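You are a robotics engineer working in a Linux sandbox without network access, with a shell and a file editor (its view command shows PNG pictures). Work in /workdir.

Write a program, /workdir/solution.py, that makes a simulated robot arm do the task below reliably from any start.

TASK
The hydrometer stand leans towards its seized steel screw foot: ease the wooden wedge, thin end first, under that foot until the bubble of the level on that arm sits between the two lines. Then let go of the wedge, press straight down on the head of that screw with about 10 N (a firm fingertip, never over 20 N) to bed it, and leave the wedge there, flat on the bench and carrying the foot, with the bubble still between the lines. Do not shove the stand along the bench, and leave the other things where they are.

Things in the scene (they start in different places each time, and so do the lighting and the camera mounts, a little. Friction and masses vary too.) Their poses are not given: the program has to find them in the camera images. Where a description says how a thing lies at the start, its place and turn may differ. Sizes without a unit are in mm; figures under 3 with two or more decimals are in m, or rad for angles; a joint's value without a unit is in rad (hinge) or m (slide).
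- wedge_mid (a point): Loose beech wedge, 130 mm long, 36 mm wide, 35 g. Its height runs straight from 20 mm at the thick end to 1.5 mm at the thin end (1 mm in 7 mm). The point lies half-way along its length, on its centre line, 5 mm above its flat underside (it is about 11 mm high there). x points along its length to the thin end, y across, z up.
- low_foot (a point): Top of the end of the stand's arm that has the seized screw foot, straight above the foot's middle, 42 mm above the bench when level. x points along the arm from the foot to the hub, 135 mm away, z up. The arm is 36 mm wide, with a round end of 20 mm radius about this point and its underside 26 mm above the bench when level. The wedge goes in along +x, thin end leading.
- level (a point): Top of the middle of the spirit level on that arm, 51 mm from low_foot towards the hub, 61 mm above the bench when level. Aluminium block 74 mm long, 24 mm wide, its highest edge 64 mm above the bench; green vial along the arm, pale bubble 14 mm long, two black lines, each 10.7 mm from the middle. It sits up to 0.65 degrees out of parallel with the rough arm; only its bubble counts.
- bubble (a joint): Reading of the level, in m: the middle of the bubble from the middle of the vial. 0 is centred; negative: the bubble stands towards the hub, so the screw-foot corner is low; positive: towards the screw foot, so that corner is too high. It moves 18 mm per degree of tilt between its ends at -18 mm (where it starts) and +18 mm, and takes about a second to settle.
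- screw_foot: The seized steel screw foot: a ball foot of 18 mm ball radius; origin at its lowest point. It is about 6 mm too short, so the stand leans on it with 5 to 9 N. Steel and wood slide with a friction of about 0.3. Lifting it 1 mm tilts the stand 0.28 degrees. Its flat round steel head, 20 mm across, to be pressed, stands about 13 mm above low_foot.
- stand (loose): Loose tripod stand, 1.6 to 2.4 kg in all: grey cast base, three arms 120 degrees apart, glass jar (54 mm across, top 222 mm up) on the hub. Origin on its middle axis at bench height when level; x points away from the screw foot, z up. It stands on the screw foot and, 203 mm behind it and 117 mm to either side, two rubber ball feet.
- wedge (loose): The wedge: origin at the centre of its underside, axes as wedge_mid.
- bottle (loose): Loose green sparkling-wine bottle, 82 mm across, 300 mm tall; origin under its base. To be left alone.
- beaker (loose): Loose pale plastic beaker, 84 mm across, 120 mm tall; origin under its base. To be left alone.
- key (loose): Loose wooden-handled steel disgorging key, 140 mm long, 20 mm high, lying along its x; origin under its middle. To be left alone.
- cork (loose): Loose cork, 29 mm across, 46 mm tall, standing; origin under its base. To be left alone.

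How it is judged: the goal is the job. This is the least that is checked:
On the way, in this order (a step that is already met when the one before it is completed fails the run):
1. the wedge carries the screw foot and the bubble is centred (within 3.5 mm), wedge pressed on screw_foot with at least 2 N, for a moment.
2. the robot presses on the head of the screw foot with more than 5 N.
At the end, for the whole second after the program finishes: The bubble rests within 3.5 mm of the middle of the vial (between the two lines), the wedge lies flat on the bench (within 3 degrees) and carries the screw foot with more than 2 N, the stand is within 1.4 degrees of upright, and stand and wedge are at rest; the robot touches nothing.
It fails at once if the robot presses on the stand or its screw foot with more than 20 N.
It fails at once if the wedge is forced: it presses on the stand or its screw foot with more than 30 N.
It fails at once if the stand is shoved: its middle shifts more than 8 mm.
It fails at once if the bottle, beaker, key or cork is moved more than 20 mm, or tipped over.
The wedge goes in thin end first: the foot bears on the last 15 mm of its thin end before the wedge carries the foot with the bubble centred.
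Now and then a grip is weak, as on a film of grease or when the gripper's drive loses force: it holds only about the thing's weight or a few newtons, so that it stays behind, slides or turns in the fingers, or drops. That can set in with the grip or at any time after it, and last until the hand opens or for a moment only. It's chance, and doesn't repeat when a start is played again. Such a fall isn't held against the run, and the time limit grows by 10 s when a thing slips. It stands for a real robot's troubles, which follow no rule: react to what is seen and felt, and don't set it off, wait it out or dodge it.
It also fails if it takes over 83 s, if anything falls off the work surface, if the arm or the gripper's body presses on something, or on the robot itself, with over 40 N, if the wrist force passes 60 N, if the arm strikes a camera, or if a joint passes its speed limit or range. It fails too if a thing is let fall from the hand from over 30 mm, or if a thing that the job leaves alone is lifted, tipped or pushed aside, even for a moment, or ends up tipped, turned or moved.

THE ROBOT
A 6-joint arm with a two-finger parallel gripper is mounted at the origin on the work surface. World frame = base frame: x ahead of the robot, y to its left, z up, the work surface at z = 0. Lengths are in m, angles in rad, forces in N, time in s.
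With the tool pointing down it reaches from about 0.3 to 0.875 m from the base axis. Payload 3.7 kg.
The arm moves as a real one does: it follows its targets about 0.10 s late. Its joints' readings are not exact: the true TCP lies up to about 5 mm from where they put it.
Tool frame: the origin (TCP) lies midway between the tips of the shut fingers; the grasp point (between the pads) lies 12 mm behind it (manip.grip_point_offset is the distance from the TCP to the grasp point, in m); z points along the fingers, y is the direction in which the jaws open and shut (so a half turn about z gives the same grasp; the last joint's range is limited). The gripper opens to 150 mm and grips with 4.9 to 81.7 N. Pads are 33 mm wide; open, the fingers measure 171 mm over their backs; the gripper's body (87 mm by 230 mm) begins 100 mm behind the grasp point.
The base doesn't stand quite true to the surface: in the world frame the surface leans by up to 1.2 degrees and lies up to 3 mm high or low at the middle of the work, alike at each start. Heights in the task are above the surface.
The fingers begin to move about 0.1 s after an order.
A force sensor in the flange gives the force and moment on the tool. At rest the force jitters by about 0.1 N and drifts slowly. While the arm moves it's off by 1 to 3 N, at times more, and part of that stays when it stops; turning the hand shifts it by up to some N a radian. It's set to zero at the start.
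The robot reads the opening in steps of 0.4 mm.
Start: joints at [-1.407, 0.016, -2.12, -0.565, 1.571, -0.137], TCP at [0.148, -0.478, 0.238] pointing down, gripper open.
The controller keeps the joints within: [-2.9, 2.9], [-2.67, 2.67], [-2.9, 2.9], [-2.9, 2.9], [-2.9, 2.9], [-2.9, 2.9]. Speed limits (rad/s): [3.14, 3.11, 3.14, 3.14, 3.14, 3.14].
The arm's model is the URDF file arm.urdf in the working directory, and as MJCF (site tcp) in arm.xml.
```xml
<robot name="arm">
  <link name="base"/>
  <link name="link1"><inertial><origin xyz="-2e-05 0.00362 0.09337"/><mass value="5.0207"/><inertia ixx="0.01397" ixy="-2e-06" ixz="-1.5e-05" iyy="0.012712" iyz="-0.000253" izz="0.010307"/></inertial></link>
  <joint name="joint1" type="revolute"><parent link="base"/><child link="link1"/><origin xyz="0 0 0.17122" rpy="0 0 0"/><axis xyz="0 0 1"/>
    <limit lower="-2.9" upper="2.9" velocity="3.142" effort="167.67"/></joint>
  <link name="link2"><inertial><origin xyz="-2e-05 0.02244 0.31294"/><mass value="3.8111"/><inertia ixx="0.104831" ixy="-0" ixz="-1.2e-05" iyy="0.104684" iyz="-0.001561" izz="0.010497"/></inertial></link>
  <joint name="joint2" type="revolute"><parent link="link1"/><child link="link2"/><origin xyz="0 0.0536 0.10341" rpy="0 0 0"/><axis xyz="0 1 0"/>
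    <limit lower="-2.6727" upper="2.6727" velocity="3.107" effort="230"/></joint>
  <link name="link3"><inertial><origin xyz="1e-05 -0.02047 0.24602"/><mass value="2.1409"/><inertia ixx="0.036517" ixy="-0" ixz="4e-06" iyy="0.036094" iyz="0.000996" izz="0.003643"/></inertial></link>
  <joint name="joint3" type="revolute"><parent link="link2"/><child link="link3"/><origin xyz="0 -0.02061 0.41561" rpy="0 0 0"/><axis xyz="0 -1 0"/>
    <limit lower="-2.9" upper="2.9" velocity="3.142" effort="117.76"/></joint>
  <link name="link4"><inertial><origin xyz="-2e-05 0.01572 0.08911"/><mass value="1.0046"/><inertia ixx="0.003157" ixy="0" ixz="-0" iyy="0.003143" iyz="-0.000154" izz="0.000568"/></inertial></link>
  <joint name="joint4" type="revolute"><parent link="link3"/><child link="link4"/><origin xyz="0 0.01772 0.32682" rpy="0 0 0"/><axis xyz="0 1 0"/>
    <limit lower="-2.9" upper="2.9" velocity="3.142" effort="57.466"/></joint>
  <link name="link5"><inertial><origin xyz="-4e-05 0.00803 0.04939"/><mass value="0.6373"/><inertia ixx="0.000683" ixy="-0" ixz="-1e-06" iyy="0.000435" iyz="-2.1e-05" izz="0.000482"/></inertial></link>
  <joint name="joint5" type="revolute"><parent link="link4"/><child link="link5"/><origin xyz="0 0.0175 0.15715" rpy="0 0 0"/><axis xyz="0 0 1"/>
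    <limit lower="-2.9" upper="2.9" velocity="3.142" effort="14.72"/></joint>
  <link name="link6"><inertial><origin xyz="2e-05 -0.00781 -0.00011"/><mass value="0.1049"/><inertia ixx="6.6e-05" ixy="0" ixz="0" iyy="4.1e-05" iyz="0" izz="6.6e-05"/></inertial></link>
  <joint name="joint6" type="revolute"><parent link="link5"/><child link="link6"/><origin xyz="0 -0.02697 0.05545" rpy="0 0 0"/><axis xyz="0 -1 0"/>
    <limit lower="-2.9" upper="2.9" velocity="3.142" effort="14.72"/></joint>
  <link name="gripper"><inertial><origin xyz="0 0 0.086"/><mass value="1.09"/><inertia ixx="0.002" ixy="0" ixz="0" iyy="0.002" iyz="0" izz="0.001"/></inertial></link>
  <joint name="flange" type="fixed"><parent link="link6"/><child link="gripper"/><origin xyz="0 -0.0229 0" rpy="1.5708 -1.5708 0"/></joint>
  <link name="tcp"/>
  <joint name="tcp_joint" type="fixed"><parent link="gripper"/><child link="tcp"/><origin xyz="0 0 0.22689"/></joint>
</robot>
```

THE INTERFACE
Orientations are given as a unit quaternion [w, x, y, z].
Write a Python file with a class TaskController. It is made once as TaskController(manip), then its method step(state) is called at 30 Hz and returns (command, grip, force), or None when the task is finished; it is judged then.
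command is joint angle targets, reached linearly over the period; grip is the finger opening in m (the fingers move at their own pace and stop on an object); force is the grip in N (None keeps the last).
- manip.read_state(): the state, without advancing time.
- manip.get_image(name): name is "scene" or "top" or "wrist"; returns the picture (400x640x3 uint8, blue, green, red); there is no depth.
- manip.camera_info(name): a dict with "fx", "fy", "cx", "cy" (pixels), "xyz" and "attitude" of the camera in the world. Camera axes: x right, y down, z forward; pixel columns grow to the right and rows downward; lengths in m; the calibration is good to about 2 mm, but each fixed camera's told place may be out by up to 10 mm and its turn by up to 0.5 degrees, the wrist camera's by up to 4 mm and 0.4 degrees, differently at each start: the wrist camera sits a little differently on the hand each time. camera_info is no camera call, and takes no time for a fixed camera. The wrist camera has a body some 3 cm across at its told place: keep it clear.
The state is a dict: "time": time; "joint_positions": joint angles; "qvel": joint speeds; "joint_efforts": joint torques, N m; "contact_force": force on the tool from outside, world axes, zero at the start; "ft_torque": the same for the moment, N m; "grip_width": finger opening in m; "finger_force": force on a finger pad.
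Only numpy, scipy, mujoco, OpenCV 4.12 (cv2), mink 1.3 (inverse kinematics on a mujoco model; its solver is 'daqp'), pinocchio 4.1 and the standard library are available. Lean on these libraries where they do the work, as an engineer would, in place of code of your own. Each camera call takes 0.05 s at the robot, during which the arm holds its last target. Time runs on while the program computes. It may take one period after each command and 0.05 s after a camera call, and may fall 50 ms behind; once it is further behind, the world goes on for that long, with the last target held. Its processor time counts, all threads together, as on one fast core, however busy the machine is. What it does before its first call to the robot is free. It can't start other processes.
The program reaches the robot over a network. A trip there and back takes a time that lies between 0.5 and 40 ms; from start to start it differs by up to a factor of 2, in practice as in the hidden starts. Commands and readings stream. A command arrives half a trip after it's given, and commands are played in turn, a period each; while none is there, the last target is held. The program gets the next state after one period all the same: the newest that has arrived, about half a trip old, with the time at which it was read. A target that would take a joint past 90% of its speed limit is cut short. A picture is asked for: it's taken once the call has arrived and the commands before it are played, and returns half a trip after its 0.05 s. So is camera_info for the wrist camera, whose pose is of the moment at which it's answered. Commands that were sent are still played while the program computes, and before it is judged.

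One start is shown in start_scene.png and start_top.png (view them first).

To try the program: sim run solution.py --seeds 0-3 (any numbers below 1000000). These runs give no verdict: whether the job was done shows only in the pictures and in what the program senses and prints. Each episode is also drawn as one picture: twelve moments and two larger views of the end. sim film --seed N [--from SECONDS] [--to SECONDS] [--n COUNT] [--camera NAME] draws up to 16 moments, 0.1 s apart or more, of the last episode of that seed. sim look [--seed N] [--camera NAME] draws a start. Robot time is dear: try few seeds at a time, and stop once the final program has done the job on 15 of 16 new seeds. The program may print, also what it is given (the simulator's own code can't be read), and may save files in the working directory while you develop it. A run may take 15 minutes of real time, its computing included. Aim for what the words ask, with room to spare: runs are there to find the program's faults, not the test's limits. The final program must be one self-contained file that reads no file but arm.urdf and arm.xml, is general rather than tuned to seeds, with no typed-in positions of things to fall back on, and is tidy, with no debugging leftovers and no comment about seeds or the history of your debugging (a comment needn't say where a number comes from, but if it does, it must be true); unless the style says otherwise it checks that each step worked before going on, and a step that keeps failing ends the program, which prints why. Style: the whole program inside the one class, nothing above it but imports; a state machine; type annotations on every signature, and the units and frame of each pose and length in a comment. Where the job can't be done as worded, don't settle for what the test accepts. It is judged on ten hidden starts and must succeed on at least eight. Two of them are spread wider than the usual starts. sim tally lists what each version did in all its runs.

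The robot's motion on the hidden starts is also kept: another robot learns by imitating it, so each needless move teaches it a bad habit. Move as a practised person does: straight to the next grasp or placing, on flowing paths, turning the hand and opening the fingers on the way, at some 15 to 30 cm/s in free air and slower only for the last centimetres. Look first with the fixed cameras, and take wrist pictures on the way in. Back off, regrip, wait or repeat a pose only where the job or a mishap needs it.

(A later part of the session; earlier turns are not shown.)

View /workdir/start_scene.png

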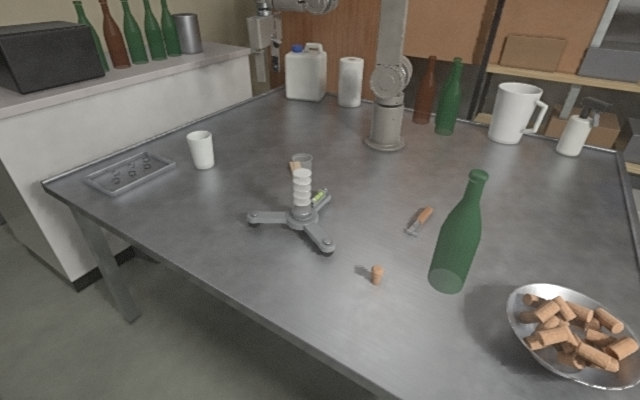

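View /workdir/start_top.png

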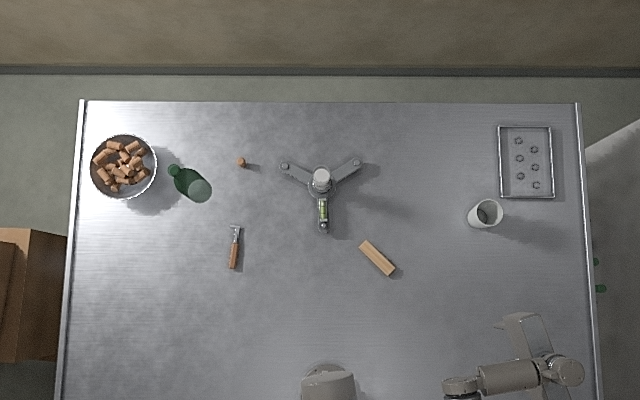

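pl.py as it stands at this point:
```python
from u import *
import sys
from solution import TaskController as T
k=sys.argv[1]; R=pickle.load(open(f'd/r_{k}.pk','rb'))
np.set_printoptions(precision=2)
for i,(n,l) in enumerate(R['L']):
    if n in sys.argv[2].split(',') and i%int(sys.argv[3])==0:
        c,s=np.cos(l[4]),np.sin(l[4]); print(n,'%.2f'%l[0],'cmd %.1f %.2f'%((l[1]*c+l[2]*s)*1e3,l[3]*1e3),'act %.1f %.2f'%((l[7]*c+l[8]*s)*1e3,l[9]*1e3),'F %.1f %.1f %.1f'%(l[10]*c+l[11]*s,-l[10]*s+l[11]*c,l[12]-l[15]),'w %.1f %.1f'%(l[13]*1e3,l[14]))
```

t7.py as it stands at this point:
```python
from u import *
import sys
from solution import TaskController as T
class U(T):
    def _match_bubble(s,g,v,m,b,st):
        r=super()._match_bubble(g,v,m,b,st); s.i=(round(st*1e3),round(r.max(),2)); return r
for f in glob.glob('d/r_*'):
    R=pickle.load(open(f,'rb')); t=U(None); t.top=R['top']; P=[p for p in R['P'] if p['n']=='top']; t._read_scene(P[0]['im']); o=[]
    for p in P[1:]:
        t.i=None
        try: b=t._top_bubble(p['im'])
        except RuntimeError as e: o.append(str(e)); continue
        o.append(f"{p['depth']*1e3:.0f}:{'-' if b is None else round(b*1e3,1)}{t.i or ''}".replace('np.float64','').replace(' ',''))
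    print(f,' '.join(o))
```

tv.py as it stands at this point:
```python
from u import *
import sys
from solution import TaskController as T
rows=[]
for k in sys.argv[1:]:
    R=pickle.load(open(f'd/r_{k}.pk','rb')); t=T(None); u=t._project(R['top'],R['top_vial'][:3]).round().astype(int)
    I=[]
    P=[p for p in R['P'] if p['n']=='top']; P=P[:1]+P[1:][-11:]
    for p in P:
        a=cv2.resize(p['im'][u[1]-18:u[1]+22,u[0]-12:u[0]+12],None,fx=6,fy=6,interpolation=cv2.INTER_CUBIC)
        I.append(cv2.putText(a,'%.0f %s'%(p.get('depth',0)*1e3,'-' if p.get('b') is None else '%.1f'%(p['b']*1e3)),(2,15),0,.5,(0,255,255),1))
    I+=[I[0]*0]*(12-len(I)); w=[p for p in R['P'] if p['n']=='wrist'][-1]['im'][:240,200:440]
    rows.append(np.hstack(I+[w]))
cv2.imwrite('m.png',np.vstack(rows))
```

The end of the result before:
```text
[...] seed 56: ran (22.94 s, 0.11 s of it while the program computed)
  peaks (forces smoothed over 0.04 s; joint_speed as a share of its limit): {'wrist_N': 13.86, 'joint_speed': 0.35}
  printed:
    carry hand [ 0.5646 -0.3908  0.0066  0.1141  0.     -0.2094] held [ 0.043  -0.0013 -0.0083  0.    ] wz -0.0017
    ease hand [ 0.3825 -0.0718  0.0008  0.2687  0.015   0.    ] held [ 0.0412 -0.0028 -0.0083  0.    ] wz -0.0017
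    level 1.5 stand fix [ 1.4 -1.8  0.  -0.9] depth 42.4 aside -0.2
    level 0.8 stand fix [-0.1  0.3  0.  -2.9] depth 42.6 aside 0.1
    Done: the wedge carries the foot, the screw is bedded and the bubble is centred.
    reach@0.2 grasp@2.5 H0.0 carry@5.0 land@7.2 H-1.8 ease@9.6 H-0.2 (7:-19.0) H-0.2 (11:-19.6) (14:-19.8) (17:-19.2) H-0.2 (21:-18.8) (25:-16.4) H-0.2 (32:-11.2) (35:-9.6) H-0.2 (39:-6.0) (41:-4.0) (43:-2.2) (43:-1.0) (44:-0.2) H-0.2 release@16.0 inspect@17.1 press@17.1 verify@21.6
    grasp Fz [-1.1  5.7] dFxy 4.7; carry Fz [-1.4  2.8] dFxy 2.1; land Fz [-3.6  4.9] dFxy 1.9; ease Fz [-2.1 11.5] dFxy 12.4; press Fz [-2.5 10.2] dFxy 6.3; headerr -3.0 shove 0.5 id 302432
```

```bash
cd /workdir; python3 pl.py 280876 carry,land,ease 3 | awk '$2<7.6 || ($2>9 && $2<13.6)'; python3 pl.py 301998 ease 2 | awk '$2>13.4 && $2<14.5'; python3 t7.py | grep 301998; python3 tv.py 301998 280876 279797; sim film --seed 56 --from 4.5 --to 10 --n 12 --camera wrist
```

View /workdir/m.png

```text
carry 7.32 cmd 317.0 6.46 act 317.0 3.13 F -2.4 1.2 -0.3 w 36.0 29.6
carry 7.42 cmd 317.0 12.97 act 318.0 3.44 F -2.3 2.0 -0.6 w 36.0 29.6
carry 7.52 cmd 316.8 19.08 act 321.1 8.24 F -2.4 3.0 -1.7 w 36.0 29.6
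carry 9.02 cmd 282.4 25.88 act 283.2 29.42 F -3.0 1.5 -0.8 w 36.0 29.6
carry 9.12 cmd 285.2 21.64 act 283.3 28.11 F -2.5 1.9 -0.6 w 36.0 29.6
carry 9.22 cmd 289.8 15.53 act 285.3 24.93 F -2.7 1.9 0.7 w 36.0 29.6
carry 9.32 cmd 293.7 10.27 act 289.3 19.70 F -2.6 0.7 -0.1 w 36.0 29.6
land 9.42 cmd 294.4 8.87 act 292.8 13.20 F -2.3 1.2 -0.2 w 36.4 5.8
land 9.52 cmd 294.4 8.27 act 293.5 8.91 F -2.1 1.8 0.1 w 36.7 5.9
land 9.62 cmd 294.4 7.67 act 294.4 8.63 F -2.2 1.9 0.5 w 36.7 5.9
land 9.72 cmd 294.4 7.07 act 295.1 8.70 F -2.2 1.6 0.0 w 36.7 5.9
land 9.82 cmd 294.4 6.47 act 295.1 8.05 F -1.8 1.4 0.2 w 36.7 5.9
land 9.92 cmd 294.4 5.87 act 294.9 7.20 F -2.4 1.8 0.6 w 36.4 5.9
land 10.02 cmd 294.4 5.27 act 294.8 6.43 F -2.9 1.0 3.5 w 36.4 6.0
land 10.12 cmd 294.4 4.67 act 294.8 5.78 F -2.2 1.1 2.8 w 36.4 6.0
land 10.22 cmd 294.4 4.07 act 294.7 5.09 F -2.9 0.9 2.7 w 36.4 6.0
land 10.32 cmd 294.4 3.47 act 294.6 4.42 F -2.5 0.5 2.5 w 36.4 6.0
land 10.42 cmd 294.4 2.87 act 294.5 3.78 F -2.5 0.7 0.1 w 36.4 6.0
land 10.52 cmd 294.4 2.27 act 294.4 3.15 F -2.4 0.9 -0.2 w 36.0 6.0
land 10.62 cmd 294.4 1.67 act 294.4 2.53 F -2.4 0.5 0.5 w 36.0 6.0
land 10.72 cmd 294.4 1.07 act 294.3 1.94 F -3.5 1.2 3.3 w 36.0 6.0
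land 10.82 cmd 294.4 1.62 act 294.4 1.44 F -2.4 0.6 3.3 w 36.0 6.0
land 10.92 cmd 294.4 1.62 act 294.4 1.38 F -1.0 0.1 2.9 w 36.0 30.0
land 11.02 cmd 294.4 1.62 act 294.4 1.38 F -1.2 0.4 2.7 w 36.0 30.0
ease 11.18 cmd 294.8 1.63 act 294.4 1.39 F -1.7 0.3 2.5 w 36.0 30.0
ease 11.28 cmd 296.3 1.65 act 294.4 1.39 F -2.0 -0.2 4.0 w 36.0 30.0
ease 11.38 cmd 298.1 2.29 act 294.5 1.36 F -8.9 0.5 17.8 w 36.0 30.0
ease 11.48 cmd 299.9 2.00 act 295.7 1.43 F -2.2 1.5 -1.3 w 36.0 30.0
ease 11.58 cmd 301.7 1.89 act 298.2 1.60 F -2.7 2.2 -3.1 w 36.0 30.0
ease 11.68 cmd 303.5 1.77 act 300.3 1.49 F -2.9 1.9 -2.8 w 36.0 30.0
ease 11.78 cmd 305.3 1.64 act 302.3 1.48 F -3.0 1.3 -3.2 w 36.0 30.0
ease 11.88 cmd 307.1 1.49 act 304.3 1.51 F -2.9 1.5 -3.2 w 36.0 30.0
ease 11.98 cmd 308.9 1.34 act 306.2 1.45 F -3.0 2.0 -3.4 w 36.0 30.0
ease 12.08 cmd 310.1 1.40 act 308.1 1.41 F -5.2 2.2 2.3 w 36.0 30.0
ease 12.18 cmd 311.1 1.31 act 309.6 1.44 F -3.8 1.9 0.7 w 36.0 30.0
ease 12.28 cmd 312.1 1.32 act 310.6 1.43 F -4.9 2.2 3.4 w 36.0 30.0
ease 12.38 cmd 313.1 1.56 act 311.5 1.41 F -7.3 1.9 8.6 w 36.0 30.0
ease 12.48 cmd 314.1 1.68 act 312.0 1.44 F -7.7 1.6 5.7 w 36.0 30.0
ease 12.58 cmd 315.1 1.89 act 312.5 1.44 F -10.4 2.0 7.5 w 36.0 30.0
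ease 12.68 cmd 316.1 2.10 act 312.8 1.44 F -12.2 1.1 7.9 w 36.0 30.0
ease 12.78 cmd 317.1 2.13 act 313.3 1.44 F -11.7 1.5 3.4 w 36.0 30.0
ease 12.88 cmd 318.1 2.12 act 314.0 1.43 F -11.9 1.4 2.0 w 36.0 30.0
ease 12.98 cmd 319.1 2.08 act 315.1 1.43 F -11.8 1.6 1.1 w 36.0 30.0
ease 13.08 cmd 320.1 2.01 act 316.3 1.43 F -10.7 1.4 2.4 w 36.0 30.0
ease 13.18 cmd 321.7 2.02 act 317.4 1.41 F -10.9 1.8 4.5 w 36.0 30.0
ease 13.35 cmd 323.5 2.02 act 319.3 1.43 F -11.3 2.3 4.8 w 36.0 30.0
ease 13.45 cmd 325.3 2.19 act 320.5 1.44 F -12.0 1.0 7.7 w 36.0 30.0
ease 13.55 cmd 327.1 2.02 act 322.3 1.50 F -9.8 1.5 -0.8 w 36.0 30.0
ease 13.43 cmd 436.2 -0.45 act 432.7 -0.63 F -7.6 0.1 -0.5 w 36.0 30.0
ease 13.50 cmd 437.4 -0.49 act 433.2 -0.72 F -7.9 0.1 -0.3 w 36.0 30.0
ease 13.57 cmd 438.6 -0.54 act 434.2 -0.73 F -7.8 -0.4 -0.0 w 36.0 30.0
ease 13.77 cmd 439.8 -0.58 act 436.8 -0.74 F -8.0 0.3 -0.7 w 36.0 30.0
ease 13.83 cmd 441.0 -0.89 act 438.0 -0.39 F -3.1 0.1 -0.4 w 36.0 14.1
ease 13.90 cmd 442.2 -0.51 act 439.4 -0.17 F -10.2 -0.5 10.0 w 36.0 30.0
ease 14.03 cmd 443.4 -0.32 act 441.2 -0.17 F -11.7 -0.7 10.2 w 36.0 30.0
ease 14.10 cmd 444.6 -0.05 act 441.7 -0.18 F -13.3 -1.0 16.1 w 36.0 30.0
ease 14.17 cmd 445.8 0.14 act 442.6 -0.16 F -13.1 -0.5 15.0 w 36.0 30.0
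ease 14.29 cmd 447.0 0.13 act 444.3 -0.14 F -11.0 -0.0 9.2 w 36.0 30.0
ease 14.36 cmd 448.2 0.24 act 444.9 -0.15 F -11.0 0.1 9.3 w 36.0 30.0
d/r_301998.pk 5:-(-24,(0.45)) 9:-(-24,(0.44)) 14:-(-24,(0.46)) 17:-(-24,(0.5)) 20:-(-24,(0.51)) 20:-(-24,(0.53)) 22:-(-24,(0.54)) 26:-(-24,(0.52)) 28:-(-24,(0.5)) 29:-(-24,(0.29)) 29:-(-24,(0.26)) 29:-(-24,(0.41))
picture: /workdir/pics/part_2_56.png
```

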